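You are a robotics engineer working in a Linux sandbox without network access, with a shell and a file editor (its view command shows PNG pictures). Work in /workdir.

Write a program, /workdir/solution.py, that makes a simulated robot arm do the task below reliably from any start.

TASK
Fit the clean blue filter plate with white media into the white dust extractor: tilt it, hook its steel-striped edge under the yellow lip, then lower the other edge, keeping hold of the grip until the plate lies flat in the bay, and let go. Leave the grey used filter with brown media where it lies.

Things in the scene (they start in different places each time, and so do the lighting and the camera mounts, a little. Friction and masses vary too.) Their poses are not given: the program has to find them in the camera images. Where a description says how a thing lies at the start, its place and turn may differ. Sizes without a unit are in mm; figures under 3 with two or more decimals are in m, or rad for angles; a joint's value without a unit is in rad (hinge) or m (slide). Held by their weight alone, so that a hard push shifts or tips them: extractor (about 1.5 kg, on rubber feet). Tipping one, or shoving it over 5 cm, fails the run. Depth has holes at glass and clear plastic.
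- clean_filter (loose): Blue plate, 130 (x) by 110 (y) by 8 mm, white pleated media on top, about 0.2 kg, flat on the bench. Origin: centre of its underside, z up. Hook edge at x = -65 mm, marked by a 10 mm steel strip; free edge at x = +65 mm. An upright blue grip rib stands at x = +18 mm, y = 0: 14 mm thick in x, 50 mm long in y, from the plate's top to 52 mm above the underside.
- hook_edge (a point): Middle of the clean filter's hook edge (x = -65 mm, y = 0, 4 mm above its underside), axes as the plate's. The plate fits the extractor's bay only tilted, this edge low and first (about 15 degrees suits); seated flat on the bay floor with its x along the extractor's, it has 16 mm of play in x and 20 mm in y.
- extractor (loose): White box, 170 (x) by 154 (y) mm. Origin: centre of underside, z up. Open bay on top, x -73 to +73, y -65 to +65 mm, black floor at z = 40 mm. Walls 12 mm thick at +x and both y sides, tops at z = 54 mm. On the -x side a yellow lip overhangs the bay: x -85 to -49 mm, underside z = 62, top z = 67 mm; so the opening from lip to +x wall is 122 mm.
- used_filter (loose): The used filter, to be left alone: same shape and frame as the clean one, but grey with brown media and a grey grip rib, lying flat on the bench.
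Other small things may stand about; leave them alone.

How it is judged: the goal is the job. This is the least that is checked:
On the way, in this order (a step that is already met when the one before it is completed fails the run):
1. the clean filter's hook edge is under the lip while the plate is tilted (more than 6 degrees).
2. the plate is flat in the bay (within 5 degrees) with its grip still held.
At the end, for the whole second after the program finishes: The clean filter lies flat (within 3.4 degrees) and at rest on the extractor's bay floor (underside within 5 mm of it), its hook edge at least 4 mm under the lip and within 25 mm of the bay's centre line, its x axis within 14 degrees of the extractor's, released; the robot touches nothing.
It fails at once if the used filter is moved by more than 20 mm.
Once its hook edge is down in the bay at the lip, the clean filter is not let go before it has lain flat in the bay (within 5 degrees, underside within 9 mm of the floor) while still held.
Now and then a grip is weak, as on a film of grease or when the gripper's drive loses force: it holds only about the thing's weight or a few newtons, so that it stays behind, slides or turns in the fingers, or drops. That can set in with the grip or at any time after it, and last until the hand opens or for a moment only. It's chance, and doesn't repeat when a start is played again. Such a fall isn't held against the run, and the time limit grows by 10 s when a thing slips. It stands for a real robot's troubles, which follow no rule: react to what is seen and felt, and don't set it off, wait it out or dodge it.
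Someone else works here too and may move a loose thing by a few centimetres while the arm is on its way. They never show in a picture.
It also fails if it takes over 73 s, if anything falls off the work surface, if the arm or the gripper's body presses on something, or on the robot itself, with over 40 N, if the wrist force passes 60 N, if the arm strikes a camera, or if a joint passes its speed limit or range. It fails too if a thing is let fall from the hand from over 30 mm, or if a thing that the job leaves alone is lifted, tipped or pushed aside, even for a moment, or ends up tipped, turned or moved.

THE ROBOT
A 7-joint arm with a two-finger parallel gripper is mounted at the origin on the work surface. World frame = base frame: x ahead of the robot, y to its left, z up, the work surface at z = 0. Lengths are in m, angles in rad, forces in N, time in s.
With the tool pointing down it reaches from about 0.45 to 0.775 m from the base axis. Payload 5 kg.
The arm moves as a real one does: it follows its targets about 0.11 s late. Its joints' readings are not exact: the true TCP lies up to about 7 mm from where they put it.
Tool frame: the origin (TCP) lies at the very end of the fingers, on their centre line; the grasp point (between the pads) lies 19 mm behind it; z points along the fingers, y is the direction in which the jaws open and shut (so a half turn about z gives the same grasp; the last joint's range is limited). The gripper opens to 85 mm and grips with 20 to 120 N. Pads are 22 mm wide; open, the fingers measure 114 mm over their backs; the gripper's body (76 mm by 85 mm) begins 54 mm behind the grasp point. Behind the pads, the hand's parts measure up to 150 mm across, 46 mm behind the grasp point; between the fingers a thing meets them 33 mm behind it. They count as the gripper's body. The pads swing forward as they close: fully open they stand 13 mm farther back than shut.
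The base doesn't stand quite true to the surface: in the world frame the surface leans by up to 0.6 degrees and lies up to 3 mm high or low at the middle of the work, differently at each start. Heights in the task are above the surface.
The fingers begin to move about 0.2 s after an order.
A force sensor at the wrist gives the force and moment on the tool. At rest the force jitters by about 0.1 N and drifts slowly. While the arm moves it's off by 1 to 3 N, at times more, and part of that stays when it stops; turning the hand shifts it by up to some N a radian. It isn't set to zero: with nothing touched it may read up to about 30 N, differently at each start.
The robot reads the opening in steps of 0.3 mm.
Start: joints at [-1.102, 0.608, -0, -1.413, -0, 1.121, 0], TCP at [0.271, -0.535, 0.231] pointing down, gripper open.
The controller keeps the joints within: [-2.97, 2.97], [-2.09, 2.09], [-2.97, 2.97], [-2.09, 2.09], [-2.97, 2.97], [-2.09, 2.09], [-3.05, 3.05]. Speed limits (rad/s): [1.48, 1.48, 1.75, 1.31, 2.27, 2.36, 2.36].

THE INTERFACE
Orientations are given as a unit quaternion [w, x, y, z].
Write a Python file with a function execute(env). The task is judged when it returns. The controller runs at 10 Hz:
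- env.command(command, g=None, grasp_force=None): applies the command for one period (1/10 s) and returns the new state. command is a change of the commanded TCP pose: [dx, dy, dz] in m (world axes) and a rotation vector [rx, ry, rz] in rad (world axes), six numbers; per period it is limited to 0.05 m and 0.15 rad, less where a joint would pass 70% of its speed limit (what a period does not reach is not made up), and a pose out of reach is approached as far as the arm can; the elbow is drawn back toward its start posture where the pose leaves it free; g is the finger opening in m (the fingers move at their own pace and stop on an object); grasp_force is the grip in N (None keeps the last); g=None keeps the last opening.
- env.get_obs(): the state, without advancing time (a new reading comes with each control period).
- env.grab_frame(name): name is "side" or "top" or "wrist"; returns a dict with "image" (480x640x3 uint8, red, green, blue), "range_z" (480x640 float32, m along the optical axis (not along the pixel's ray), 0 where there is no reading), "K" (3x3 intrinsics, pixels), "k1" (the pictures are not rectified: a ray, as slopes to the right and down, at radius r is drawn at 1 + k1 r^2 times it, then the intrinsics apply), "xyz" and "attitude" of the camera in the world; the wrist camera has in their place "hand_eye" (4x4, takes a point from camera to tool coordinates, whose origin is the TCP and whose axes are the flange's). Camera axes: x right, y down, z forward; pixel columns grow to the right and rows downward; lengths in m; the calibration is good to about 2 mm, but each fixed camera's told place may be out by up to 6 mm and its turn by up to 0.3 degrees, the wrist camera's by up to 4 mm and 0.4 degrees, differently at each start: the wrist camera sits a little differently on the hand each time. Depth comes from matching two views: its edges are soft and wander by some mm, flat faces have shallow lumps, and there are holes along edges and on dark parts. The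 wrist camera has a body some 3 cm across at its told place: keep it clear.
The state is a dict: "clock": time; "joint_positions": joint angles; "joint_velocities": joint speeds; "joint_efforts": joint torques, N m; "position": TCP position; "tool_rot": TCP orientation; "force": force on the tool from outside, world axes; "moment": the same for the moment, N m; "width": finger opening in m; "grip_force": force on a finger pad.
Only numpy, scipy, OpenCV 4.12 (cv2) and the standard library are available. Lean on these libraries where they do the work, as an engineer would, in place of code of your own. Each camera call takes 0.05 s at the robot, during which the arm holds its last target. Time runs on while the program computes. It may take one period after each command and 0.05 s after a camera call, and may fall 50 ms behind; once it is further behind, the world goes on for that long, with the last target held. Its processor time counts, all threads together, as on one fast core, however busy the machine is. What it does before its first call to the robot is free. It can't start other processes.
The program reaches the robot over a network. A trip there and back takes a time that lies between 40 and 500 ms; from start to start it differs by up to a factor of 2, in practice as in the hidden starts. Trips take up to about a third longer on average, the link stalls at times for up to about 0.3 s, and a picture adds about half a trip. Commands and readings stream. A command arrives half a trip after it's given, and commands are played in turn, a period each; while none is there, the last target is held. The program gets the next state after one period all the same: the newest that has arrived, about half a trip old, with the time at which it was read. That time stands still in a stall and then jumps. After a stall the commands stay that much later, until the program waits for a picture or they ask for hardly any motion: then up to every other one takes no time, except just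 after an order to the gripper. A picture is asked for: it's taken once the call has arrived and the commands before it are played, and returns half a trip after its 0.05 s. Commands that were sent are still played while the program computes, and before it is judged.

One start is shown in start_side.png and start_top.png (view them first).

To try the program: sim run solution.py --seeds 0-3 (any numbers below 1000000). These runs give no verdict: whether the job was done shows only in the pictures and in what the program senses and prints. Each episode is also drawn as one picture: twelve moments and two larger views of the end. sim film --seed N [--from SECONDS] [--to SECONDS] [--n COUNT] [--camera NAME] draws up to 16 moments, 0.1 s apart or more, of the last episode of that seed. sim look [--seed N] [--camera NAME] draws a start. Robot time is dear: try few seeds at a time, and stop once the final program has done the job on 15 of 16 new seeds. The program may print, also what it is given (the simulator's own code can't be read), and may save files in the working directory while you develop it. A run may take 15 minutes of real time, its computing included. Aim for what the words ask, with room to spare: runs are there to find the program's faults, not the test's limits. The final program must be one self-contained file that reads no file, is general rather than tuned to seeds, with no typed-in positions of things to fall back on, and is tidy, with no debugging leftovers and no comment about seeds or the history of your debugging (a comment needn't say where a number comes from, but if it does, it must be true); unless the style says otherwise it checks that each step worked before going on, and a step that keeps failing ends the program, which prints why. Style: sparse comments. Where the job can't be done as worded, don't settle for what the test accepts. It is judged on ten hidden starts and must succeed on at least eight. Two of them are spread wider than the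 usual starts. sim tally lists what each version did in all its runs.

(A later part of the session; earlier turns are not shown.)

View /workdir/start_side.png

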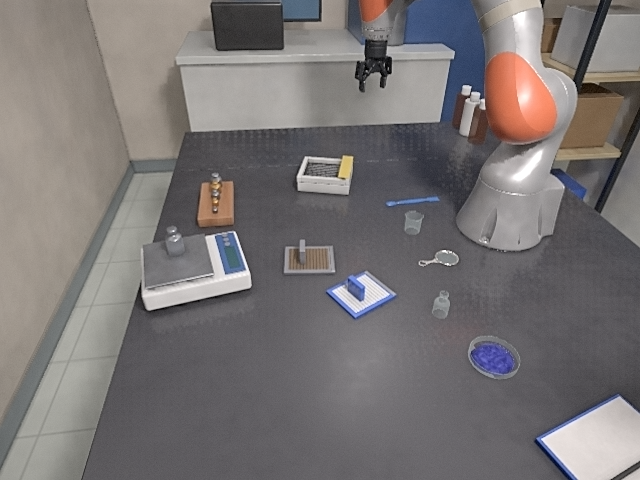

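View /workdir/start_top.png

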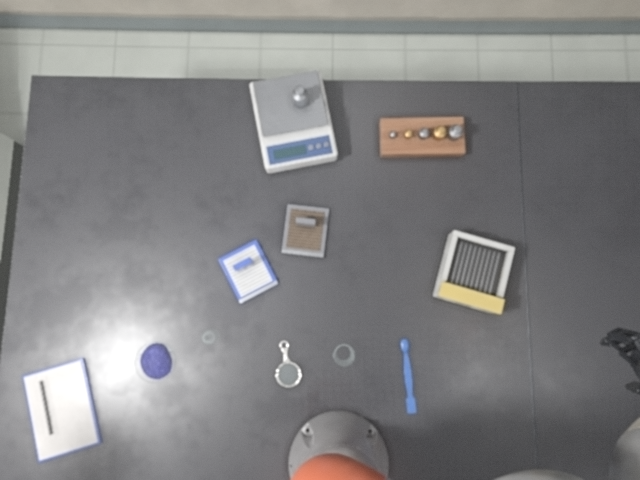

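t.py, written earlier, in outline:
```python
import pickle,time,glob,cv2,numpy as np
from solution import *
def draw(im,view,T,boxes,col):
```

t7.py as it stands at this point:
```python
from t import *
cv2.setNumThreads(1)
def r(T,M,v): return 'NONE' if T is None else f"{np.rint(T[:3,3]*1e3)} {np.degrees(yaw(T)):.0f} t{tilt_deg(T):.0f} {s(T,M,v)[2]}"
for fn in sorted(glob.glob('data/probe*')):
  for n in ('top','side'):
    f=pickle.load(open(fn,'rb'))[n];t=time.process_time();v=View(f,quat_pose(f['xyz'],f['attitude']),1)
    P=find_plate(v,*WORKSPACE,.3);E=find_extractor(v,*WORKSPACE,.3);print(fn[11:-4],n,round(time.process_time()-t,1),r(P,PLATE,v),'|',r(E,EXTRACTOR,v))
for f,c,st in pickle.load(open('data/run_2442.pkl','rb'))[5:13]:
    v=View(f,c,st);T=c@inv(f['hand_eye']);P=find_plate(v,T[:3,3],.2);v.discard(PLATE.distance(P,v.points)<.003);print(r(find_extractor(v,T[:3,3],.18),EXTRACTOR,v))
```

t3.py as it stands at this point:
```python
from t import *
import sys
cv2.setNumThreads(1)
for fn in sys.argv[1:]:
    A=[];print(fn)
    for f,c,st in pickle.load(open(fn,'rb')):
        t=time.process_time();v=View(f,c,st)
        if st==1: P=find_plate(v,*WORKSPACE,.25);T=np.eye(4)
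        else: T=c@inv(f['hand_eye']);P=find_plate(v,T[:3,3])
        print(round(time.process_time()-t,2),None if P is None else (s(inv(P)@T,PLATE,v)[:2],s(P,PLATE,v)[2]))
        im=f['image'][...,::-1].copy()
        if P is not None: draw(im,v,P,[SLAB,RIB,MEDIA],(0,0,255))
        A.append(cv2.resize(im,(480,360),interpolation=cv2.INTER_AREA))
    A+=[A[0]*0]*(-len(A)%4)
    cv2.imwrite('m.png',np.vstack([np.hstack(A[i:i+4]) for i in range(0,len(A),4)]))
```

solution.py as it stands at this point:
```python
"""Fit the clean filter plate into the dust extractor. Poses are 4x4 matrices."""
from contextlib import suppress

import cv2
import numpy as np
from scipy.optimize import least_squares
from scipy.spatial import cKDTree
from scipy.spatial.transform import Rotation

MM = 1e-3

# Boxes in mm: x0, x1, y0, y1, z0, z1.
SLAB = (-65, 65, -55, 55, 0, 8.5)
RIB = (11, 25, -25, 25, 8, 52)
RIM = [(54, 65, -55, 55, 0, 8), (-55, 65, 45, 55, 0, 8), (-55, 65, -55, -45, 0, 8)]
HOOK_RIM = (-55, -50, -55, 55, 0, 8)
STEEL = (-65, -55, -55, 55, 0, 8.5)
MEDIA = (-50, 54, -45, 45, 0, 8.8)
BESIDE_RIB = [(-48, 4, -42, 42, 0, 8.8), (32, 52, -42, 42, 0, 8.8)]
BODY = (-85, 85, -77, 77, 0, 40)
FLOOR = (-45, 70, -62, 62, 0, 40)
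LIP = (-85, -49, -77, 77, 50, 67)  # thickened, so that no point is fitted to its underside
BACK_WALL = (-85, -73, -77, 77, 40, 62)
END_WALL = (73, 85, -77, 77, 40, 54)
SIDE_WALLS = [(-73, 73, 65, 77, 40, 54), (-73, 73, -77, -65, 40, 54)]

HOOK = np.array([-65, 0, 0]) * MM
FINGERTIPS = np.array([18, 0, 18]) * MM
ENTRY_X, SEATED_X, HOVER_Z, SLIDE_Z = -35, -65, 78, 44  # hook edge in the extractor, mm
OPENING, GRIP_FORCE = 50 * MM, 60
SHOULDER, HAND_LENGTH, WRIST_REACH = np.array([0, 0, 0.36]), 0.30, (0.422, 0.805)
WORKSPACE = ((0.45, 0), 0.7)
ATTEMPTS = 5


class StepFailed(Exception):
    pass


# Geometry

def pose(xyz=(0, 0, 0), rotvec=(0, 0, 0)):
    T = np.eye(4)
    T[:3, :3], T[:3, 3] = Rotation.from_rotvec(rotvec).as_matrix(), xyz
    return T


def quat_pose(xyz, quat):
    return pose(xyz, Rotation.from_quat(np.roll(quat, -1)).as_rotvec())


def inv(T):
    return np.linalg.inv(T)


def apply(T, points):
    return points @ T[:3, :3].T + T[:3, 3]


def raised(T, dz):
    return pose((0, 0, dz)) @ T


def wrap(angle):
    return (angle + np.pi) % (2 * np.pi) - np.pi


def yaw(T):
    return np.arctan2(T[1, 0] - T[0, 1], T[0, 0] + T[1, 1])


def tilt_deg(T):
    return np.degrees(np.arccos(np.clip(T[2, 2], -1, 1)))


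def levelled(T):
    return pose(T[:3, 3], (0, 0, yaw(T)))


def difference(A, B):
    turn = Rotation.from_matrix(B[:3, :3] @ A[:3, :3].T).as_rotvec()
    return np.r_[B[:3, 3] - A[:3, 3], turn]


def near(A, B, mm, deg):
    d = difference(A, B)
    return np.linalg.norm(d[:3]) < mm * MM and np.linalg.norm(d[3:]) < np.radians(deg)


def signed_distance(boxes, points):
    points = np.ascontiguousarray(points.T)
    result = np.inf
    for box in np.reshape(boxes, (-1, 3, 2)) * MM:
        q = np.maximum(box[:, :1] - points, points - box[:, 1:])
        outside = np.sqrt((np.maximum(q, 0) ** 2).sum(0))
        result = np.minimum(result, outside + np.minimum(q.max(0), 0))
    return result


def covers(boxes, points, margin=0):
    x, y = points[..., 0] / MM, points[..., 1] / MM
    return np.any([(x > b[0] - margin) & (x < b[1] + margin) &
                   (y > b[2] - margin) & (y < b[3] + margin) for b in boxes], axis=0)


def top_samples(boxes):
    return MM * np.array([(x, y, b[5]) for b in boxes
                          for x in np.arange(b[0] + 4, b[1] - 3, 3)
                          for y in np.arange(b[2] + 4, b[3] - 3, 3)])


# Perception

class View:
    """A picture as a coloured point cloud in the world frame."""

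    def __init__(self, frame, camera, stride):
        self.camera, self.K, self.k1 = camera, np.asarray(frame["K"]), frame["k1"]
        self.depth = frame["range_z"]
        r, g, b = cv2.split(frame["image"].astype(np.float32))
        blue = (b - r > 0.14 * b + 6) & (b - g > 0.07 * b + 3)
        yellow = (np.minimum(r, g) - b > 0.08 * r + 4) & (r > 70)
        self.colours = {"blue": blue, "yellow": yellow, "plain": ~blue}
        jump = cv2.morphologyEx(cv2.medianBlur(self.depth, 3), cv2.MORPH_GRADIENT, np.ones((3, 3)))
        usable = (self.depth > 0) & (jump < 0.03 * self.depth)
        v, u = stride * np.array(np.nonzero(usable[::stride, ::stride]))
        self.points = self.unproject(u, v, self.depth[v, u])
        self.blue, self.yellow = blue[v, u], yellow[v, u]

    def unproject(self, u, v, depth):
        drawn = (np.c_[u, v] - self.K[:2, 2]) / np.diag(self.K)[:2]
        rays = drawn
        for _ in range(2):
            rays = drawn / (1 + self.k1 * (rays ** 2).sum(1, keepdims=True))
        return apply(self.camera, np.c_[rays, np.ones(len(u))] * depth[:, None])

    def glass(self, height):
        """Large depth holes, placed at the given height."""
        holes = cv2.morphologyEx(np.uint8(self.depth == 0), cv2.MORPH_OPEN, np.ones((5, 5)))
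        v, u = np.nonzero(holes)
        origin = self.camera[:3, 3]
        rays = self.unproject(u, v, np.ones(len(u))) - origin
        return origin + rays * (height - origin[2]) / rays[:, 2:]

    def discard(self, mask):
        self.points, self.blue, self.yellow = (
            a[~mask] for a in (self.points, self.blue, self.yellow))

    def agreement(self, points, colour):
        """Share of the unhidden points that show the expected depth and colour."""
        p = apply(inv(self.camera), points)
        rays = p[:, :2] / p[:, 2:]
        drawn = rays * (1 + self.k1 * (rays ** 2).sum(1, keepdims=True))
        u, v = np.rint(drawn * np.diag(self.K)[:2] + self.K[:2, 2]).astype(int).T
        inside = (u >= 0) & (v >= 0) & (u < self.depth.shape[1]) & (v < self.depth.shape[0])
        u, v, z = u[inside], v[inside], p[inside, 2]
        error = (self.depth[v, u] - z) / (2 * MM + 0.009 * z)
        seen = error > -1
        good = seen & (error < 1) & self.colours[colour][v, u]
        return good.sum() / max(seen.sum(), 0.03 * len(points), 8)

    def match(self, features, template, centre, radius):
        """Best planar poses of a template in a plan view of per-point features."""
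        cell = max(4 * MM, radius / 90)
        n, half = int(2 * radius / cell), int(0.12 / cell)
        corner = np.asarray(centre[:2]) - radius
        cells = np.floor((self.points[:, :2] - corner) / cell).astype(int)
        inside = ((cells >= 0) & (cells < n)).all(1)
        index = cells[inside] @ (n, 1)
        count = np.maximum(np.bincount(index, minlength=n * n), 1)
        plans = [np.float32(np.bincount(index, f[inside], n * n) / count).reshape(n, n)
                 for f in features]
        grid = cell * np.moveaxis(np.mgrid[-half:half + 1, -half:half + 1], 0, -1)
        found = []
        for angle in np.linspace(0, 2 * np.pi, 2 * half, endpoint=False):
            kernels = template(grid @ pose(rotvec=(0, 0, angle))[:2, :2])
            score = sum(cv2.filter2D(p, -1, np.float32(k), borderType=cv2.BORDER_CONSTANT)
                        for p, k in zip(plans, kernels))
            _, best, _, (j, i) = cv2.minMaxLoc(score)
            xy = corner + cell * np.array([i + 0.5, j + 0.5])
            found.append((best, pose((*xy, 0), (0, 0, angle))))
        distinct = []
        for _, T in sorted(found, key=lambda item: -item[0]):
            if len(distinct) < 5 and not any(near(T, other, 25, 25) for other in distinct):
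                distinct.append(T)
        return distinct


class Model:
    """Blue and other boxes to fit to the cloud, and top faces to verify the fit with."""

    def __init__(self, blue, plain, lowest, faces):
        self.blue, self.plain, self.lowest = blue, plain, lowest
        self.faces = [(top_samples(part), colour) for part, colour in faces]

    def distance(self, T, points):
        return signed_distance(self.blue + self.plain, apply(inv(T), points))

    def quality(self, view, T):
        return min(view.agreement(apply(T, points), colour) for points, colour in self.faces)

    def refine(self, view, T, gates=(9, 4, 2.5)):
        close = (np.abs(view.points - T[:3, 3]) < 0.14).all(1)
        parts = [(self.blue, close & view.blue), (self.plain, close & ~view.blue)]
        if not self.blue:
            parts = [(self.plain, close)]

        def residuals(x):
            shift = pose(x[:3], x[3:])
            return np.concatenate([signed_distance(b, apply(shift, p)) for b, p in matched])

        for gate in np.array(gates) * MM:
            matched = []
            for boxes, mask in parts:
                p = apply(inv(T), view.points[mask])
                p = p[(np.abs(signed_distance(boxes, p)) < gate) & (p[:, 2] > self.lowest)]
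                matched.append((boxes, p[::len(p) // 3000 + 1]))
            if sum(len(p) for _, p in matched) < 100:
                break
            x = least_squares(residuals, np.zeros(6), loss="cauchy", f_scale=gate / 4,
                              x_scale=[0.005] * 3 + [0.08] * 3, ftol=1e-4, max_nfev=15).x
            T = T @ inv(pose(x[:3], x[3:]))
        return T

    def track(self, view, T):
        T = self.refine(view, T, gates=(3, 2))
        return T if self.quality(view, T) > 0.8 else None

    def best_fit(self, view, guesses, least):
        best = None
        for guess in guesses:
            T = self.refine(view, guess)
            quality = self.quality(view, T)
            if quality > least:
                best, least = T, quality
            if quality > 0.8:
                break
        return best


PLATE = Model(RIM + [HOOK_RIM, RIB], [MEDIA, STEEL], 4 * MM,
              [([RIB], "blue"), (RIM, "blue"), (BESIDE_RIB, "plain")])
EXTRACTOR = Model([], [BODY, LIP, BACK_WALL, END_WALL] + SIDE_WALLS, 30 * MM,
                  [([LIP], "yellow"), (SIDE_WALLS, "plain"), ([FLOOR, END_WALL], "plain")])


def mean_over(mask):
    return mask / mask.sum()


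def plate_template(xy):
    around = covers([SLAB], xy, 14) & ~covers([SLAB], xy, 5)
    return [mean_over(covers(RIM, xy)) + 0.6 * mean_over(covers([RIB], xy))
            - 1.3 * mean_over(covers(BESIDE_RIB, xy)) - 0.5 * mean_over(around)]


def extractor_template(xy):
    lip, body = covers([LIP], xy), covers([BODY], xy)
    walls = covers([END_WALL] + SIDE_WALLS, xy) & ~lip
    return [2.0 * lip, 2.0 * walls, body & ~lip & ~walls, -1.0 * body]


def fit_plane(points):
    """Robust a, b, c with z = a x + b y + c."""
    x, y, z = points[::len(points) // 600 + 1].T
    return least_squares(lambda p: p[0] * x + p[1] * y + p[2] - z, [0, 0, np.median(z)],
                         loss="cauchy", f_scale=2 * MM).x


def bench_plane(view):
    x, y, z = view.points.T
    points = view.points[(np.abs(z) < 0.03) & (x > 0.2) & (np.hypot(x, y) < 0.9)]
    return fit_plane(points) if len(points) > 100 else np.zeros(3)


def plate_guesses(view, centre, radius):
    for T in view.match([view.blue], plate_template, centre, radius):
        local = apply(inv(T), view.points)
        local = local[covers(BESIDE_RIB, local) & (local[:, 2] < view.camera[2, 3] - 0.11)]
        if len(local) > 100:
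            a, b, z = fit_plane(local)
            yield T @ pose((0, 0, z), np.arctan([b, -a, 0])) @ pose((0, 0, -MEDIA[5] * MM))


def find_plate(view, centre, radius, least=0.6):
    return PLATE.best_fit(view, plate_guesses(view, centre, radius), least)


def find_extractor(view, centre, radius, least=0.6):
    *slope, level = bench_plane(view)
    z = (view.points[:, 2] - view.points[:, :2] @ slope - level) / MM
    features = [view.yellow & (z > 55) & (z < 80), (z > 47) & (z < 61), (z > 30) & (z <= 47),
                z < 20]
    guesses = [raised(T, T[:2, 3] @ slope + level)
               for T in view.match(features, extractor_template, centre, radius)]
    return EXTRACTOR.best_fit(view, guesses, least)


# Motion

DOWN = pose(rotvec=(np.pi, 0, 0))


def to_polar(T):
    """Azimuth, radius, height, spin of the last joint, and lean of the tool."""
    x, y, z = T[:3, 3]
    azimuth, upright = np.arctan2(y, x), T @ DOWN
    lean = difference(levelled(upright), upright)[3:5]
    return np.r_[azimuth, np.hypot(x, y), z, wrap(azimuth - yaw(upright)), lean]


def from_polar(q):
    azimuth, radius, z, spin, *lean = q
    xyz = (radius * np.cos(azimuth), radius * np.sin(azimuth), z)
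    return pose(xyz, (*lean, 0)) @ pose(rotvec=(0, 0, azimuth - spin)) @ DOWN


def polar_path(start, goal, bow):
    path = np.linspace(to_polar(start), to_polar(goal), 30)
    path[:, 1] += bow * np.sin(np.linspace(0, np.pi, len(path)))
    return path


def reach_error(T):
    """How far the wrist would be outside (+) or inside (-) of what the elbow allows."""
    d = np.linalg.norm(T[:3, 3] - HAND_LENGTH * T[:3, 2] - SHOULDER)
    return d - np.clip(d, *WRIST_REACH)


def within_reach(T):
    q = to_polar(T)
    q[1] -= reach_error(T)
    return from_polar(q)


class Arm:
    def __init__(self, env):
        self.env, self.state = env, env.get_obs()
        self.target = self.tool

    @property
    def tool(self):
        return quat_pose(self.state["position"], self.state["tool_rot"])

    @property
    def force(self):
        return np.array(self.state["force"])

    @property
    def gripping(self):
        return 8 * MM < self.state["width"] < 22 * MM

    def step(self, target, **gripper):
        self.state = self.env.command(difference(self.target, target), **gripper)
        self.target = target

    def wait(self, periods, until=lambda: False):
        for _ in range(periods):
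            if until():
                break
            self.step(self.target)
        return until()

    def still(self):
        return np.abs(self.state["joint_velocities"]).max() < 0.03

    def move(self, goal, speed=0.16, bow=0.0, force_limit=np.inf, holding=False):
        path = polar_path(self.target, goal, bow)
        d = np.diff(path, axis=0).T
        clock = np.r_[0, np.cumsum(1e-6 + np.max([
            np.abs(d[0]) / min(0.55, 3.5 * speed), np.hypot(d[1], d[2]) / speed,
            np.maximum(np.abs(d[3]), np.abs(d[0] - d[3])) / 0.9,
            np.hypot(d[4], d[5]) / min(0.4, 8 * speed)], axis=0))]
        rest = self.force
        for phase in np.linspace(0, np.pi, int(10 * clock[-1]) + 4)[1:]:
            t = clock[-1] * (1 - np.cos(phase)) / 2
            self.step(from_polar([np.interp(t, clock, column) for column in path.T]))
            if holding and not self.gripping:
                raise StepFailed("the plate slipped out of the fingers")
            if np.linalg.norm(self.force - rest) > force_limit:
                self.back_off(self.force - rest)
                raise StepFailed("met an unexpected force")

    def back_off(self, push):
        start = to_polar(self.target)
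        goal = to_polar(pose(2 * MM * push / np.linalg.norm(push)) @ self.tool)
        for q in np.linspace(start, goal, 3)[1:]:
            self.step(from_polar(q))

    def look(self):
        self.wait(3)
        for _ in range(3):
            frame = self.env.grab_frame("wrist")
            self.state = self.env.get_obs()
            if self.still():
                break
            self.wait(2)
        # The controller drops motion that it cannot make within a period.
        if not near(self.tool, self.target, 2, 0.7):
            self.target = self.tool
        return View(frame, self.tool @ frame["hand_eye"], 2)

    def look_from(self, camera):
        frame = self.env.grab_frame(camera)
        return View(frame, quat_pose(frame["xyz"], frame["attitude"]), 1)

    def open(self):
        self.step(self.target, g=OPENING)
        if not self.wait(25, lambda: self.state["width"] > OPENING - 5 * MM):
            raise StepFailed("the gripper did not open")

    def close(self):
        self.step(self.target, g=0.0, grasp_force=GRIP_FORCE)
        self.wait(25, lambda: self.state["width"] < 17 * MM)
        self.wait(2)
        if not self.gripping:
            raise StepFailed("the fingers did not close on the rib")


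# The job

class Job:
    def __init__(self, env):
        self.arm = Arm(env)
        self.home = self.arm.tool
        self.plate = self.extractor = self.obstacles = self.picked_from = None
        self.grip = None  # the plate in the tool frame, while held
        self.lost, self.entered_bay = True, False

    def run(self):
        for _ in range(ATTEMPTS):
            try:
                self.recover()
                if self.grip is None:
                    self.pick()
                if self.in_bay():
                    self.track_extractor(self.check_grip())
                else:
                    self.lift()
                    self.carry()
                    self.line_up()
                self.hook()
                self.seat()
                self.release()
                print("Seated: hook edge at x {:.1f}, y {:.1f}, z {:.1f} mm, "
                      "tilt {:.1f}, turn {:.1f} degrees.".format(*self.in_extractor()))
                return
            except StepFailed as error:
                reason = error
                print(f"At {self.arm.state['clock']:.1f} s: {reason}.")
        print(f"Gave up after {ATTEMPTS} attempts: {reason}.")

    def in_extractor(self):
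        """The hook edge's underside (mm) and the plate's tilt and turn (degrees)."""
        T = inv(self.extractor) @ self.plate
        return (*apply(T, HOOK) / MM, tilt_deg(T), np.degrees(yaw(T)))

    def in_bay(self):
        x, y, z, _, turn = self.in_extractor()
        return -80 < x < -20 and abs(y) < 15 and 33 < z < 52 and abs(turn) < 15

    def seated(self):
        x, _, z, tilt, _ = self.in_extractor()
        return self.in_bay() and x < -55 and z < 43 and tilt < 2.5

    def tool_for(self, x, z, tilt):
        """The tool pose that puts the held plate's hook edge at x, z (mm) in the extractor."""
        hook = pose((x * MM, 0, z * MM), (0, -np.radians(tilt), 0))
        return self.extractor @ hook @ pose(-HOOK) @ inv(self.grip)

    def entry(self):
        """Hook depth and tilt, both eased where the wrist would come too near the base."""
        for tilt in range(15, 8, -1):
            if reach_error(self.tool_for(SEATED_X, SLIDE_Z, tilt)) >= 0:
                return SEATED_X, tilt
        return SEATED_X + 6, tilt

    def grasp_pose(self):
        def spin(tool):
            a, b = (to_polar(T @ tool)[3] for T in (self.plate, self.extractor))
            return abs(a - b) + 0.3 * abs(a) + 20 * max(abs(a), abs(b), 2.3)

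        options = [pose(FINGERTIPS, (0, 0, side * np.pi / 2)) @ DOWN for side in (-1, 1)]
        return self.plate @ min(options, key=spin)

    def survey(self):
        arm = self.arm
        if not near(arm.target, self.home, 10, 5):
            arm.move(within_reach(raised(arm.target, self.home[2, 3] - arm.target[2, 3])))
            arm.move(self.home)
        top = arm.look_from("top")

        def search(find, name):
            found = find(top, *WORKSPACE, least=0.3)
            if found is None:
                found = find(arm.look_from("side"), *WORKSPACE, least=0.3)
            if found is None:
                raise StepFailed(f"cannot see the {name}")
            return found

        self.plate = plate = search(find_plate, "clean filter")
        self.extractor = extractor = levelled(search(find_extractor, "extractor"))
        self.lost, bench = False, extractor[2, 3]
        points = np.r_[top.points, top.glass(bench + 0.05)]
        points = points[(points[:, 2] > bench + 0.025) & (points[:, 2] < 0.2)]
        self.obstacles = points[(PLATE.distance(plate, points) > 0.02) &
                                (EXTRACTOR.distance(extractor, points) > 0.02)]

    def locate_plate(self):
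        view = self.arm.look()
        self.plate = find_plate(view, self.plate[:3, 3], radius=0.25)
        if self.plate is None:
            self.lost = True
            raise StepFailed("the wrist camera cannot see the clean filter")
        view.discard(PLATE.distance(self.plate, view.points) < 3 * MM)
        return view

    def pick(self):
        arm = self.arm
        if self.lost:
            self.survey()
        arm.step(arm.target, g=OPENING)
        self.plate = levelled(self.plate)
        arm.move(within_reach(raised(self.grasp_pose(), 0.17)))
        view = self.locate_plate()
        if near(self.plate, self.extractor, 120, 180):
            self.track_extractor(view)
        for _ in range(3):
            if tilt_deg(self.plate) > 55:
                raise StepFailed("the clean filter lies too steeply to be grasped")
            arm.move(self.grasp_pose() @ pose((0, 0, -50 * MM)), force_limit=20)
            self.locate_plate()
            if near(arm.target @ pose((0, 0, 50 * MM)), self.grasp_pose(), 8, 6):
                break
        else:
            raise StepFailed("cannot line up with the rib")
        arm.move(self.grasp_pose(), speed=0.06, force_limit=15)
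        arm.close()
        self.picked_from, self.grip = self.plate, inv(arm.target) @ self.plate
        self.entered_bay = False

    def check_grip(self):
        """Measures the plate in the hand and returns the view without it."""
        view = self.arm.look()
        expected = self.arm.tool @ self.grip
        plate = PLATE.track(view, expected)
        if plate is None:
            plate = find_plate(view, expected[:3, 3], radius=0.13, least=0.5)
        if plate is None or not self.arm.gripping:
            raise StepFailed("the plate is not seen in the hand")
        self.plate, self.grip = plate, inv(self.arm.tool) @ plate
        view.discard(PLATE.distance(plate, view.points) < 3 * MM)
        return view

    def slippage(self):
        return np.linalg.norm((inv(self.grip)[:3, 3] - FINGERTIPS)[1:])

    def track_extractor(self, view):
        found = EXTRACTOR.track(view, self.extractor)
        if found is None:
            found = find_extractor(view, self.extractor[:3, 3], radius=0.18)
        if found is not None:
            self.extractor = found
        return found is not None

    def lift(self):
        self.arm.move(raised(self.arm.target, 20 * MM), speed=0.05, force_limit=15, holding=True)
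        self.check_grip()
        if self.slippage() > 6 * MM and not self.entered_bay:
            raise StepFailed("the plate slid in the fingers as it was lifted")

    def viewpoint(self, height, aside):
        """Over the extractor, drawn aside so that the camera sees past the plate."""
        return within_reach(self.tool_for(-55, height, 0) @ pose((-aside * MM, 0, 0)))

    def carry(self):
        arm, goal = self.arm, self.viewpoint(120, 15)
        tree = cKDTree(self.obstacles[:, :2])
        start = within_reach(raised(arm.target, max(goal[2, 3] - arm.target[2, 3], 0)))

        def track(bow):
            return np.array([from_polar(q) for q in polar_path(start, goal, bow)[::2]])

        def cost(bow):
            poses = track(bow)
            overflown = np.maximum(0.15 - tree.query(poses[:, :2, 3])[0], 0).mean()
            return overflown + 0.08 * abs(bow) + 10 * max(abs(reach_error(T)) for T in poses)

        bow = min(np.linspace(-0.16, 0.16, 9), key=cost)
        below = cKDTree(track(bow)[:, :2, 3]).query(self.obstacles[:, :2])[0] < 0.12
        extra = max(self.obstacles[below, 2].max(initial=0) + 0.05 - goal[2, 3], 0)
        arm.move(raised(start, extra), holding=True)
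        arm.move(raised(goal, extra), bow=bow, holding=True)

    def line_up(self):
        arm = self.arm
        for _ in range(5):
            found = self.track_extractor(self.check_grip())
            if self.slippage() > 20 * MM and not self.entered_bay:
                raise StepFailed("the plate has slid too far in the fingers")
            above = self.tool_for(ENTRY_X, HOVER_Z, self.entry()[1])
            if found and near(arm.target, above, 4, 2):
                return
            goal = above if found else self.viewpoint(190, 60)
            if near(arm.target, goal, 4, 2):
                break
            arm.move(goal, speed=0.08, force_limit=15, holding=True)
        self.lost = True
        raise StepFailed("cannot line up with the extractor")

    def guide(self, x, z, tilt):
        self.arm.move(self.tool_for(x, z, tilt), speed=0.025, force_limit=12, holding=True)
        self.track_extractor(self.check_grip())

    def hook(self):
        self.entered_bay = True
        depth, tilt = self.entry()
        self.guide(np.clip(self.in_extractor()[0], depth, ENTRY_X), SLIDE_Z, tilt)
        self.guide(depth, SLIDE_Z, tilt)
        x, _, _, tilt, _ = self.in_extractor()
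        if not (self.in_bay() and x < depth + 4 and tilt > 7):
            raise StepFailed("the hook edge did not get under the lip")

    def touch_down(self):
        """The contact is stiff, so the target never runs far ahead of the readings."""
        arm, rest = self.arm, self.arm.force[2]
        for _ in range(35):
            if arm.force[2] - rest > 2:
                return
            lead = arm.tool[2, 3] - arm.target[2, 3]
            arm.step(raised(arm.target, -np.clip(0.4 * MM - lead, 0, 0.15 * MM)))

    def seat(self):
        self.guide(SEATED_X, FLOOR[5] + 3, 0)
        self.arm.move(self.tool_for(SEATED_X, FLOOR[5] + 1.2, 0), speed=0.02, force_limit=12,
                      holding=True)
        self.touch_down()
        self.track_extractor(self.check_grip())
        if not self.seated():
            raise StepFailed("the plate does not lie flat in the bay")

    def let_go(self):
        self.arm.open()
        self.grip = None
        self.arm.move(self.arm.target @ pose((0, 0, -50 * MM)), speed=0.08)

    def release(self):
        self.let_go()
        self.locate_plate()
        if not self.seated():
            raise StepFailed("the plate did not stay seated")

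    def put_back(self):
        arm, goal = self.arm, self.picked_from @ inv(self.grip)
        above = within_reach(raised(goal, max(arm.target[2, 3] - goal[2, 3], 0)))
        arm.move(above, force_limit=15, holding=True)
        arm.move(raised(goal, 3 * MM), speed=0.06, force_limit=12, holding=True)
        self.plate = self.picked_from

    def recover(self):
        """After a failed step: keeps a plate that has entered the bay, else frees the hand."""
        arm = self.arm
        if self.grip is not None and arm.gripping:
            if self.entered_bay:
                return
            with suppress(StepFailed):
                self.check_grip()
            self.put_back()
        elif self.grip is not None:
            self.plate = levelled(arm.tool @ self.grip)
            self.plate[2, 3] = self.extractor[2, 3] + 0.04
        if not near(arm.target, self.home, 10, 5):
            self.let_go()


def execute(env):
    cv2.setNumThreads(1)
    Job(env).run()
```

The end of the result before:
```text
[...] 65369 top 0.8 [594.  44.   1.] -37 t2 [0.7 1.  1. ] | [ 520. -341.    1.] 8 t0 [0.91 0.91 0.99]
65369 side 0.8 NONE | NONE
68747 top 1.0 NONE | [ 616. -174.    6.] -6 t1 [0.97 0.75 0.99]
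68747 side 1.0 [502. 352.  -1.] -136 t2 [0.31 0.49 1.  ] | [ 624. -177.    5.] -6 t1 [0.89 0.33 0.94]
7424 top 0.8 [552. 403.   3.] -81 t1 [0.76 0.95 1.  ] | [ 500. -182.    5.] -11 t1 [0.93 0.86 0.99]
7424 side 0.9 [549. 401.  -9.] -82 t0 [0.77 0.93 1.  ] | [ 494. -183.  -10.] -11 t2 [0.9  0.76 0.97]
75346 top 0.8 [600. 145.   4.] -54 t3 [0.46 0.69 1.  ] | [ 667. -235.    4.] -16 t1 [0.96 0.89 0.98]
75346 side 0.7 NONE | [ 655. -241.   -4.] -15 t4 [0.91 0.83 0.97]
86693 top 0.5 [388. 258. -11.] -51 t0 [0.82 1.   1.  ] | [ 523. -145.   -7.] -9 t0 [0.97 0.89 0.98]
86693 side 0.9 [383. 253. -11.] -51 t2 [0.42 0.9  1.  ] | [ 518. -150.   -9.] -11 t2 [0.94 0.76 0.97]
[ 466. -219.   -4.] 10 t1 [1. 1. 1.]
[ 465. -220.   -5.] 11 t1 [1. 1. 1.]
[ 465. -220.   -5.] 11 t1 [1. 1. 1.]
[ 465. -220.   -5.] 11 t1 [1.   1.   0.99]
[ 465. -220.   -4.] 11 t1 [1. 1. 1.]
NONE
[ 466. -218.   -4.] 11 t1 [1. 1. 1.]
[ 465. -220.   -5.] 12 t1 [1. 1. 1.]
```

```bash
cd /workdir; cat > t8.py <<'E'
from t import *
A=[]
for k in (26873,68747,75346):
    f=pickle.load(open(f'data/probe_{k}.pkl','rb'))['top'];v=View(f,quat_pose(f['xyz'],f['attitude']),1);print(k)
    for G in plate_guesses(v,*WORKSPACE): print(*s(G,PLATE,v),*s(PLATE.refine(v,G),PLATE,v))
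    im=f['image'][...,::-1].copy();im2=im.copy();im2[v.colours['blue']]=(0,0,255);im2[f['range_z']==0]=0
    A.append(cv2.resize(np.vstack([im[120:340,100:340],im2[120:340,100:340]]),None,fx=2.5,fy=2.5,interpolation=0))
cv2.imwrite('m.png',np.hstack(A))
E
python3 t8.py
```

View /workdir/m.png

```text
26873
[477.33 159.75  -4.59] [  0.9    1.92 -83.98] [0.58 1.   1.  ] [474.75 162.42  -4.18] [  0.3    1.29 -85.57] [0.3  0.99 1.  ]
[484.84  82.64 -10.5 ] [ 0.37 -6.4  95.98] [0.   0.39 1.  ] [482.47  80.32  -9.27] [-0.19 -4.88 96.86] [0.   0.39 1.  ]
[545.85 159.56 -11.03] [  -2.6    -8.63 -167.8 ] [0.   0.22 0.99] [545.86 162.13  -8.33] [  -2.24   -6.15 -170.48] [0.   0.2  0.98]
[806.84 119.94  45.16] [ -4.41  19.6  155.24] [0.   0.12 1.  ] [805.1  124.61  50.98] [ -8.12  15.29 149.43] [0.   0.24 0.96]
[408.42 136.38 -12.47] [ 0.09 -8.01 11.99] [0.   0.23 1.  ] [407.17 139.97  -7.61] [ 0.62 -3.94 14.21] [0.   0.2  0.99]
68747
[492.66 353.69   1.45] [   0.26   -1.48 -132.  ] [0.71 0.99 0.97] [494.77 355.7    2.04] [   0.83   -2.24 -135.37] [0.3  1.   0.99]
[438.69 300.26  -1.82] [ 1.87 -5.49 47.91] [0.  0.4 1. ] [440.65 296.58  -1.33] [ 1.04 -4.98 47.05] [0.   0.37 1.  ]
[798.81 237.64  53.31] [   1.07   18.03 -167.83] [0.   0.09 1.  ] [794.93 236.3   57.67] [   2.58   15.88 -164.82] [0.   0.12 0.94]
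[531.22 292.67  -4.06] [ -2.24  -6.78 132.13] [0.   0.27 0.99] [534.74 295.19  -0.53] [ -2.15  -3.67 129.27] [0.   0.24 1.  ]
[804.72 198.05  61.78] [   1.83    5.42 -179.91] [0.   0.42 0.88] [804.82 201.19  62.38] [   1.86    5.41 -177.11] [0.   0.49 0.89]
75346
[601.42 143.64   3.01] [ -2.19  -0.61 -59.99] [0.66 0.85 1.  ] [599.8  145.4    3.62] [ -2.49  -0.77 -53.99] [0.46 0.69 1.  ]
[647.73  82.39  -2.08] [ -0.25  -6.14 132.01] [0.   0.22 1.  ] [652.72  81.2   -1.44] [  0.07  -5.89 130.26] [0.   0.19 1.  ]
[ 243.48 -144.02   -2.59] [ -2.73  -0.55 -83.99] [0.   0.14 1.  ] [ 243.6  -145.77   -2.16] [ -2.34  -0.24 -85.15] [0.   0.14 1.  ]
[ 243.45 -183.09   -1.67] [ 3.05  1.75 96.05] [0.   0.13 1.  ] [ 243.81 -180.94   -1.33] [ 3.37  1.6  94.62] [0.   0.13 1.  ]
[ 181.87 -151.75   -2.61] [  1.38  -0.39 -96.  ] [0.   0.13 0.96] [ 182.59 -152.05   -1.62] [  0.97   0.3  -96.21] [0.   0.14 0.97]
```

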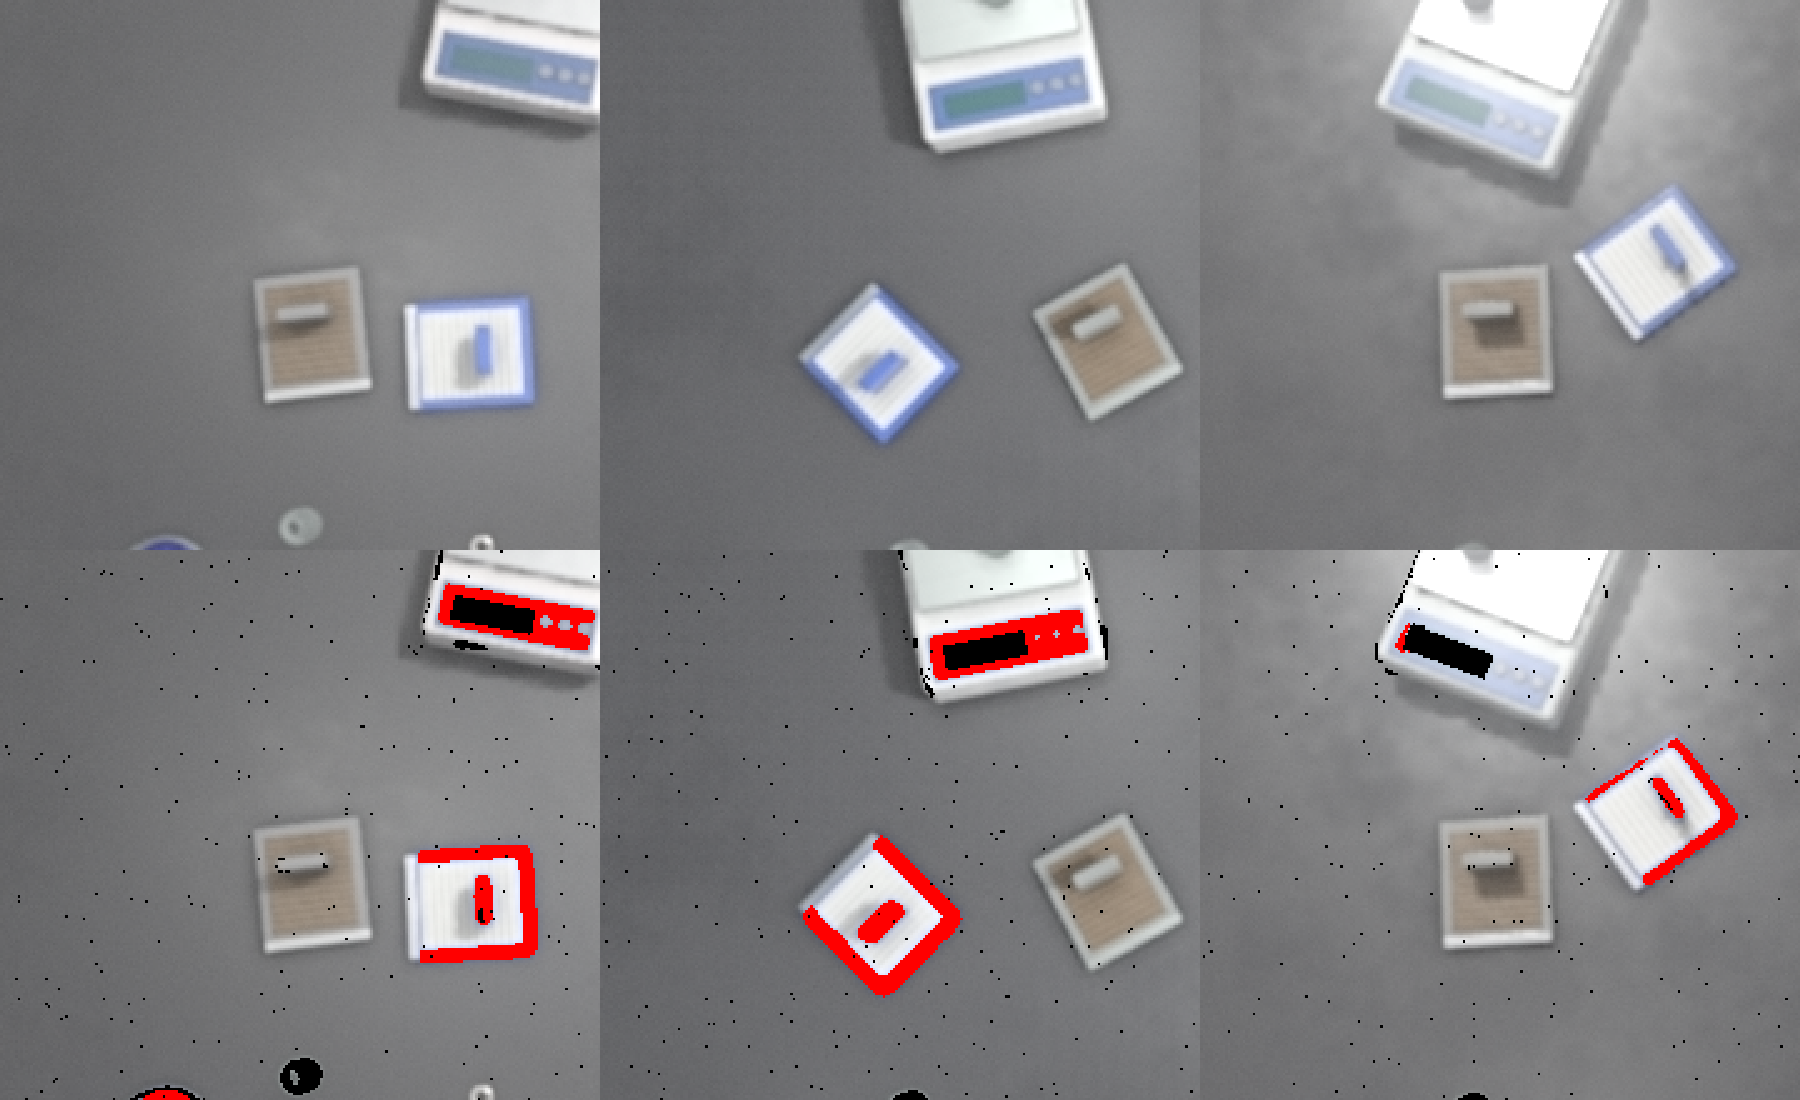

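```bash
cd /workdir; python3 - <<'E'
s=open('solution.py').read()
def rep(a,b):
    global s
    assert s.count(a)==1,a
    s=s.replace(a,b)
rep("(b - r > 0.14 * b + 6) & (b - g > 0.07 * b + 3)","(b - r > np.minimum(0.14 * b + 6, 24)) & (b - g > np.minimum(0.07 * b + 3, 15))")
rep("(2 * MM + 0.009 * z)","(2 * MM + 0.006 * z + 0.01 * z ** 2)")
s=s.replace("least=0.3)","least=0.2)")
open('solution.py','w').write(s)
E
sed -i 's/WORKSPACE,.3)/WORKSPACE,.2)/g' t7.py; sed -i 's/P=find_plate(v,T\[:3,3\])/P=find_plate(v,T[:3,3],.25)/' t3.py
export OMP_NUM_THREADS=1 OPENBLAS_NUM_THREADS=1; python3 t7.py;  python3 t3.py data/run_{47936,2442}.pkl | head -24
```

```text
10860 top 0.5 [412. 290.  -4.] -98 t1 [1. 1. 1.] | [ 566. -230.   -6.] -5 t2 [0.98 0.95 1.  ]
10860 side 0.9 [409. 257.   2.] 81 t2 [0.48 0.52 0.72] | [ 568. -223.   -0.] -6 t1 [0.97 0.72 0.99]
109897 top 0.7 [470. 259.   8.] 9 t2 [0.77 1.   1.  ] | [ 697. -136.    8.] -17 t1 [1.   0.99 0.99]
109897 side 0.8 [475. 258.   2.] 11 t1 [0.49 1.   0.99] | [ 699. -137.    5.] -16 t4 [0.85 0.86 0.98]
125981 top 0.5 [465. 425.   5.] -152 t0 [0.98 1.   1.  ] | [ 576. -319.    2.] -1 t2 [1.   1.   0.99]
125981 side 0.7 [452. 416.   0.] -152 t1 [0.75 1.   1.  ] | [ 560. -331.   -1.] 1 t1 [0.98 0.94 1.  ]
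130139 top 0.4 [501. 114.  -0.] 160 t1 [0.8 1.  1. ] | [ 629. -288.    5.] 0 t1 [1.   0.99 1.  ]
130139 side 0.9 [503. 114.  -1.] 159 t2 [0.68 1.   1.  ] | [ 638. -295.    6.] -30 t1 [0.45 0.53 0.96]
152792 top 0.5 [548. 123.  -3.] 78 t1 [1. 1. 1.] | [ 645. -215.   -7.] -6 t1 [0.98 0.9  0.99]
152792 side 1.0 [553. 118.   5.] 76 t2 [0.51 0.96 0.91] | [ 648. -220.    4.] -2 t1 [0.83 0.74 0.98]
158227 top 0.5 [568. 382.   4.] 114 t2 [0.95 1.   0.98] | [ 681. -155.    9.] -14 t1 [0.97 0.99 0.99]
158227 side 0.5 [563. 382.  -2.] 115 t1 [0.85 1.   0.99] | [ 685. -152.   -0.] -14 t2 [1.   0.91 0.99]
17301 top 0.5 [430. 423.   2.] 16 t1 [0.98 1.   0.99] | [460. -96.  -0.] 15 t1 [0.93 0.96 0.99]
17301 side 0.7 [435. 413.  -2.] 14 t1 [0.89 1.   1.  ] | [ 462. -105.   -2.] 17 t3 [0.98 0.77 1.  ]
178502 top 0.7 [541.  -9.   2.] 63 t2 [0.76 1.   1.  ] | [ 419. -257.    3.] 7 t1 [0.99 1.   1.  ]
178502 side 0.9 [535.  -8.  -2.] 59 t5 [0.23 0.95 0.9 ] | [ 412. -259.   -3.] 4 t3 [0.99 0.78 0.99]
22757 top 0.4 [565. 399.   5.] -15 t1 [0.91 0.94 1.  ] | [ 577. -186.   -0.] 3 t1 [0.97 0.85 1.  ]
22757 side 0.7 [572. 386.   3.] -15 t1 [0.79 1.   1.  ] | [ 579. -197.   -1.] 0 t1 [0.93 0.86 1.  ]
26870 top 0.7 [521.  37.  -7.] -67 t0 [0.71 1.   1.  ] | [ 521. -263.   -5.] 3 t2 [1.   0.96 0.99]
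26870 side 0.9 [529.  41.   5.] -69 t2 [0.77 0.53 0.99] | [ 522. -255.    9.] 1 t1 [0.93 0.76 1.  ]
26873 top 0.7 [475. 163.  -4.] -85 t1 [0.62 1.   1.  ] | [ 621. -256.   -9.] -18 t2 [1.   0.95 0.99]
26873 side 0.7 [474. 162.  -4.] -86 t3 [0.3 1.  1. ] | [ 614. -253.   -7.] -19 t1 [0.98 0.84 0.99]
35514 top 0.5 [549. 325.   2.] -153 t2 [1. 1. 1.] | [ 611. -169.    1.] -7 t0 [1.   0.85 1.  ]
35514 side 0.6 [540. 330.   5.] -151 t0 [0.78 0.97 1.  ] | [ 603. -159.    2.] -10 t1 [0.96 0.83 0.99]
4541 top 0.5 [397. 240.   6.] -133 t1 [0.96 1.   1.  ] | [ 627. -187.    3.] -16 t0 [1.  0.9 1. ]
4541 side 0.9 [401. 248.   1.] -135 t0 [0.43 1.   0.97] | [ 631. -174.   -4.] -14 t1 [0.97 0.75 0.99]
49576 top 0.4 [506. 157.  -4.] -8 t1 [1. 1. 1.] | [635. -50.  -4.] -17 t1 [1. 1. 1.]
49576 side 0.7 [511. 152.   0.] -10 t1 [0.58 0.54 1.  ] | [637. -52.  -0.] -15 t2 [1.   0.84 1.  ]
50006 top 0.5 [587. 131.   2.] 50 t1 [0.93 1.   0.97] | [ 517. -337.    4.] 5 t1 [1.   0.99 0.99]
50006 side 0.8 [589. 130.  -3.] 50 t1 [0.43 1.   0.97] | [ 516. -340.   -2.] 8 t4 [0.97 0.77 0.98]
50255 top 0.8 [468.  86.  11.] -41 t1 [0.8 1.  1. ] | [ 540. -291.    9.] -8 t1 [0.99 0.89 0.99]
50255 side 0.7 [469.  77.   2.] -38 t2 [0.34 0.88 0.96] | [ 545. -296.   -0.] -11 t6 [0.98 0.63 0.99]
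65190 top 0.4 [623. 118.  -3.] -36 t1 [1.   1.   0.98] | [ 637. -195.   -5.] -17 t1 [1.   0.94 1.  ]
65190 side 0.3 [621. 123.  -1.] -35 t1 [0.95 1.   1.  ] | [ 636. -185.   -1.] -15 t2 [0.99 0.89 0.98]
65369 top 0.4 [593.  45.   1.] -38 t2 [0.93 1.   1.  ] | [ 520. -341.    1.] 8 t0 [0.96 0.97 1.  ]
65369 side 0.7 NONE | [ 530. -334.    0.] 10 t3 [0.86 0.66 0.99]
68747 top 0.6 [495. 355.   2.] -136 t3 [0.58 1.   0.97] | [ 616. -174.    6.] -6 t1 [1.   0.84 1.  ]
68747 side 0.7 [502. 352.  -1.] -136 t2 [0.77 0.66 1.  ] | [ 624. -177.    5.] -6 t1 [0.98 0.65 0.98]
7424 top 0.6 [552. 403.   3.] -81 t1 [0.76 1.   1.  ] | [ 500. -182.    5.] -11 t1 [1.   0.98 1.  ]
7424 side 0.4 [549. 401.  -9.] -82 t0 [0.86 0.99 1.  ] | [ 494. -183.  -10.] -11 t2 [0.97 0.9  0.99]
75346 top 0.4 [599. 145.   4.] -55 t3 [0.9 1.  1. ] | [ 667. -235.    4.] -16 t1 [0.98 0.97 1.  ]
75346 side 0.5 [588. 141.  -5.] -58 t2 [0.52 0.94 0.98] | [ 655. -241.   -4.] -15 t4 [0.98 0.85 1.  ]
86693 top 0.4 [388. 259. -11.] -50 t0 [0.93 1.   1.  ] | [ 523. -145.   -7.] -9 t0 [0.99 0.98 1.  ]
86693 side 0.6 [383. 252. -11.] -50 t2 [0.65 1.   0.99] | [ 518. -150.   -9.] -11 t2 [0.98 0.88 1.  ]
[ 466. -219.   -4.] 10 t1 [1. 1. 1.]
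[ 465. -220.   -5.] 11 t1 [1. 1. 1.]
[ 465. -220.   -5.] 11 t1 [1. 1. 1.]
[ 465. -220.   -5.] 11 t1 [1.   1.   0.99]
[ 465. -220.   -4.] 11 t1 [1. 1. 1.]
NONE
[ 466. -218.   -4.] 11 t1 [1. 1. 1.]
[ 465. -220.   -5.] 12 t1 [1. 1. 1.]
data/run_47936.pkl
0.15 ((array([-640.13,   70.37,   13.57]), array([ -0.81,   0.01, -46.64])), array([1.  , 1.  , 0.95]))
0.13 ((array([ 20.67,   1.69, 184.7 ]), array([-179.71,    0.54,  -90.  ])), array([1., 1., 1.]))
0.13 ((array([18.19, -0.21, 67.55]), array([179.95,  -0.04, -90.03])), array([1., 1., 1.]))
0.13 ((array([17.07, -0.2 , 17.96]), array([179.85,   0.02, -89.87])), array([1., 1., 1.]))
0.14 ((array([17.25, -0.13, 17.91]), array([179.84,  -0.08, -89.83])), array([1., 1., 1.]))
0.42 ((array([17.11, -0.11, 17.92]), array([179.82,  -0.07, -89.65])), array([1., 1., 1.]))
0.21 ((array([17.16, -0.01, 17.97]), array([179.83,   0.05, -89.49])), array([1., 1., 1.]))
0.17 ((array([17.76, -0.16, 17.92]), array([179.82,  -0.03, -89.91])), array([1.  , 0.99, 1.  ]))
0.18 ((array([17.34, -0.08, 17.96]), array([179.85,  -0.03, -89.76])), array([1., 1., 1.]))
0.18 ((array([17.35, -0.11, 17.95]), array([179.81,   0.03, -89.79])), array([1., 1., 1.]))
0.16 ((array([17.53,  0.09, 67.77]), array([179.82,  -0.01, -89.69])), array([1., 1., 1.]))
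data/run_2442.pkl
0.46 ((array([-561.75,  252.99,  -22.45]), array([ -0.59,  -1.53, -31.82])), array([0.66, 1.  , 1.  ]))
0.15 ((array([ 20.16,  -3.02, 202.02]), array([-179.12,   -0.21,  -89.03])), array([1., 1., 1.]))
0.18 ((array([ 2.44, -6.75, 66.77]), array([180.  ,  -0.  , -89.88])), array([1., 1., 1.]))
0.18 ((array([18.25, -0.02, 67.82]), array([-179.98,    0.01,  -89.92])), array([1., 1., 1.]))
0.19 ((array([16.15,  0.14, 17.65]), array([-179.9 ,   -0.03,  -89.4 ])), array([1., 1., 1.]))
0.16 ((array([16.24,  0.08, 17.62]), array([-179.93,   -0.04,  -89.53])), array([1., 1., 1.]))
0.17 ((array([16.46,  0.13, 17.59]), array([-179.93,   -0.09,  -89.65])), array([1., 1., 1.]))
0.17 ((array([16.15,  0.03, 17.6 ]), array([-179.89,   -0.07,  -89.67])), array([1., 1., 1.]))
0.16 ((array([ -4.36,  -3.19, 179.66]), array([-173.1 ,   -0.16,  -89.47])), array([1., 1., 1.]))
0.19 ((array([18.03,  0.65, 66.74]), array([179.94,  -0.02, -90.49])), array([1., 1., 1.]))
0.19 ((array([16.26,  0.09, 17.58]), array([-179.92,   -0.08,  -89.65])), array([1., 1., 1.]))
```

```bash
cd /workdir; python3 - <<'E'
s=open('solution.py').read()
def rep(a,b):
    global s
    assert s.count(a)==1,a
    s=s.replace(a,b)
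rep('''            if self.slippage() > 20 * MM and not self.entered_bay:
                raise StepFailed("the plate has slid too far in the fingers")
''','')
rep('''    def slippage(self):
        return np.linalg.norm((inv(self.grip)[:3, 3] - FINGERTIPS)[1:])

''','')
rep('''        if self.slippage() > 6''','''        slid = np.linalg.norm((inv(self.grip)[:3, 3] - FINGERTIPS)[1:])
        if slid > 6''')
open('solution.py','w').write(s)
E
(cat solution.py dbg.txt inj.txt; echo "WHEN,FRAC=6,.4") > dev.py; sim run dev.py --seeds 8
(cat solution.py dbg.txt; sed "s/k.get('bow',0)/0/" inj.txt; echo "WHEN,FRAC=3,.45") > dev.py; sim run dev.py --seeds 12
```

```text
seed 8: ran (37.77 s, 2.5 s of it while the program computed)
  peaks (forces smoothed over 0.04 s; joint_speed as a share of its limit): {'wrist_N': 13.14, 'joint_speed': 0.5}; upsets: ['clean_filter was moved 16 mm at 4.3 s']
  printed:
    0.0 survey [140.8 245.    1.3   1.6  20.1]  F [0. 0. 0.] 0 
    3.7 locate_plate [133.9 249.2 -12.6   0.8  18.6]  F [ 0.1  0.  -0. ] 0 
    5.5 locate_plate [146.6 260.5 -11.5   1.   18.5]  F [0.3 0.2 0.3] 0 
    6.4 locate_plate [146.4 260.5 -11.4   1.   18.6]  F [ 0.2 -0.1 -0.2] 0 
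    8.5 pick [146.4 260.5 -11.4   1.   18.6] [18.  0. 18.] F [ 0.1 -0.1  2.8] 59 
    9.7 lift [147.9 261.4   9.    1.   18.2] [16.3  0.1 17.7] F [-0.1  0.5 -1.6] 59 
    12.0 carry [147.9 261.4   9.    1.   18.2] [16.3  0.1 17.7] F [-0.5 -0.3 -1.8] 59 
    12.5 track_extractor [-55.9  12.6 129.7   1.1   1. ] [16.3  0.  17.6] F [ 0.3  0.4 -1.3] 59 [1.0, 1.0, 1.0, 1.0, 1.0, 1.0]
    14.2 track_extractor [-34.7  -2.   77.6  14.9  -0.9] [16.3  0.1 17.6] F [ 0.   0.6 -1.6] 59 [1.0, 1.0, 1.0, 1.0, 1.0, 1.0]
    16.4 track_extractor [-35.6   0.1  43.7  14.9   0.2] [16.3  0.1 17.6] F [ 0.1  0.3 -1.6] 59 [1.0, 1.0, 0.99, 1.0, 1.0, 1.0]
    INJECTED DROP
    At 19.1 s: the plate slipped out of the fingers.
    22.2 locate_plate [-51.7  -0.9  38.2   6.3   0.1]  F [-0.3  0.  -0. ] 0 
    22.2 track_extractor [-49.3   0.5  39.8   6.5  -0.7]  F [-0.3  0.  -0. ] 0 [0.99, 1.0, 0.72, 1.0, 1.0, 1.0]
    24.4 locate_plate [-48.1   0.6  41.    6.6  -0.4]  F [ 0.1  0.2 -0.1] 0 
    26.4 pick [-48.1   0.6  41.    6.6  -0.4] [18.  0. 18.] F [-1.2  0.6  3.1] 59 
    26.9 track_extractor [-48.8  -0.2  39.9   6.5   0.1] [16.3  0.2 17.6] F [-1.3  0.6  3.3] 59 [1.0, 1.0, 0.95, 1.0, 1.0, 1.0]
    28.5 track_extractor [-49.2  -0.4  44.1  14.9  -0.1] [16.3  0.1 17.6] F [-0.2  0.1 -1.9] 58 [1.0, 1.0, 0.97, 1.0, 1.0, 1.0]
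    29.9 track_extractor [-65.6  -0.   43.9  15.    0. ] [16.4  0.2 17.6] F [-0.   0.1 -1.7] 58 [1.0, 1.0, 1.0, 1.0, 1.0, 1.0]
    32.0 track_extractor [-64.8   0.1  43.    0.1   0.6] [16.3  0.2 17.7] F [ 0.1  0.2 -1.3] 58 [1.0, 1.0, 0.99, 1.0, 1.0, 1.0]
    33.7 touch_down [-64.8   0.1  43.    0.1   0.6] [16.3  0.2 17.7] F [-1.7  0.3  3.8] 59 
    34.2 track_extractor [-64.8   0.4  39.9   0.   -0.4] [16.2  0.2 17.6] F [-3.8  0.9 12.6] 60 [1.0, 1.0, 0.94, 1.0, 1.0, 1.0]
    36.3 locate_plate [-65.4   0.1  39.5   0.1  -0.2]  F [-0.1  0.5 -0.2] 0 
    Seated: hook edge at x -65.4, y 0.1, z 39.5 mm, tilt 0.1, turn -0.2 degrees.
    data/run_2442.pkl
seed 8 drawn, picture: /workdir/pics/film_35_8.png
1 run
seed 12: ran (47.85 s, 1.89 s of it while the program computed)
  peaks (forces smoothed over 0.04 s; joint_speed as a share of its limit): {'wrist_N': 22.06, 'joint_speed': 0.51}
  printed:
    0.0 survey [-263.8  534.9   -2.3    0.8   58.3]  F [0. 0. 0.] 0 
    4.7 locate_plate [-262.   525.8    2.3    0.6   58.5]  F [-0.3  0.2 -0.1] 0 
    6.4 locate_plate [-262.   525.8    2.8    0.6   58.5]  F [0.  0.2 0.3] 0 
    8.4 pick [-262.   525.8    2.8    0.6   58.5] [18.  0. 18.] F [0.1 0.4 3.1] 59 
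    9.7 lift [-261.9  526.8   22.6    0.5   58.4] [17.1 -0.2 18. ] F [-0.3 -0.2 -1.4] 59 
    INJECTED DROP
    13.2 carry [-261.9  526.8   22.6    0.5   58.4] [17.1 -0.2 18. ] F [-0.3  0.3 -0. ] 0 
    At 13.2 s: the plate slipped out of the fingers.
    16.0 locate_plate [-89.6 322.1   4.1   0.5  28.3]  F [-0.7  0.2 -0.1] 0 
    17.8 locate_plate [-89.8 321.8   4.6   0.5  28.5]  F [-0.5 -0.   0.3] 0 
    19.9 pick [-89.8 321.8   4.6   0.5  28.5] [18. -0. 18.] F [0.4 0.7 3.3] 59 
    20.5 lift [-89.8 321.8   4.6   0.5  28.5] [18. -0. 18.] F [-11.3  -1.   -1.5] 62 
    At 20.5 s: met an unexpected force.
    21.6 put_back [-89.8 321.8   4.6   0.5  28.5] [17.4 -0.5 17.9] F [-0.4 -0.3 -1.7] 62 
    24.8 locate_plate [-89.7 321.6   4.2   0.4  28.7]  F [-0.3  0.   0.2] 0 
    26.4 locate_plate [-90.1 322.1   4.6   0.5  28.5]  F [-0.2 -0.1  0.4] 0 
    28.5 pick [-90.1 322.1   4.6   0.5  28.5] [18. -0. 18.] F [ 0.3 -0.1  3.4] 59 
    29.1 lift [-90.1 322.1   4.6   0.5  28.5] [18. -0. 18.] F [-9.8 -0.8 -2.2] 62 
    At 29.1 s: met an unexpected force.
    30.2 put_back [-90.1 322.1   4.6   0.5  28.5] [17.3 -0.3 17.9] F [-0.5  0.3 -1.9] 62 
    33.4 locate_plate [-90.5 322.1   4.1   0.4  28.4]  F [-0.4 -0.2 -0.1] 0 
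    35.1 locate_plate [-90.3 322.5   4.6   0.4  28.4]  F [-0.3 -0.1  0.4] 0 
    37.1 pick [-90.3 322.5   4.6   0.4  28.4] [18.  0. 18.] F [0.4 0.1 3.2] 59 
    37.8 lift [-90.3 322.5   4.6   0.4  28.4] [18.  0. 18.] F [-10.7  -0.8  -1.2] 62 
    At 37.8 s: met an unexpected force.
    39.0 put_back [-90.3 322.5   4.6   0.4  28.4] [17.4 -0.2 17.9] F [-0.7 -0.2 -1.2] 62 
    42.1 locate_plate [-90.7 322.8   4.2   0.5  28.1]  F [-0.7  0.2  0.1] 0 
    43.8 locate_plate [-90.8 323.1   4.6   0.5  28.2]  F [-0.3  0.2  0.2] 0 
    45.8 pick [-90.8 323.1   4.6   0.5  28.2] [18.  0. 18.] F [0.2 0.1 3.5] 60 
    46.4 lift [-90.8 323.1   4.6   0.5  28.2] [18.  0. 18.] F [-8.1 -0.5 -1.9] 61 
    At 46.4 s: met an unexpected force.
    Gave up after 5 attempts: met an unexpected force.
    data/run_47936.pkl
seed 12 drawn, picture: /workdir/pics/film_36_12.png
1 run
```

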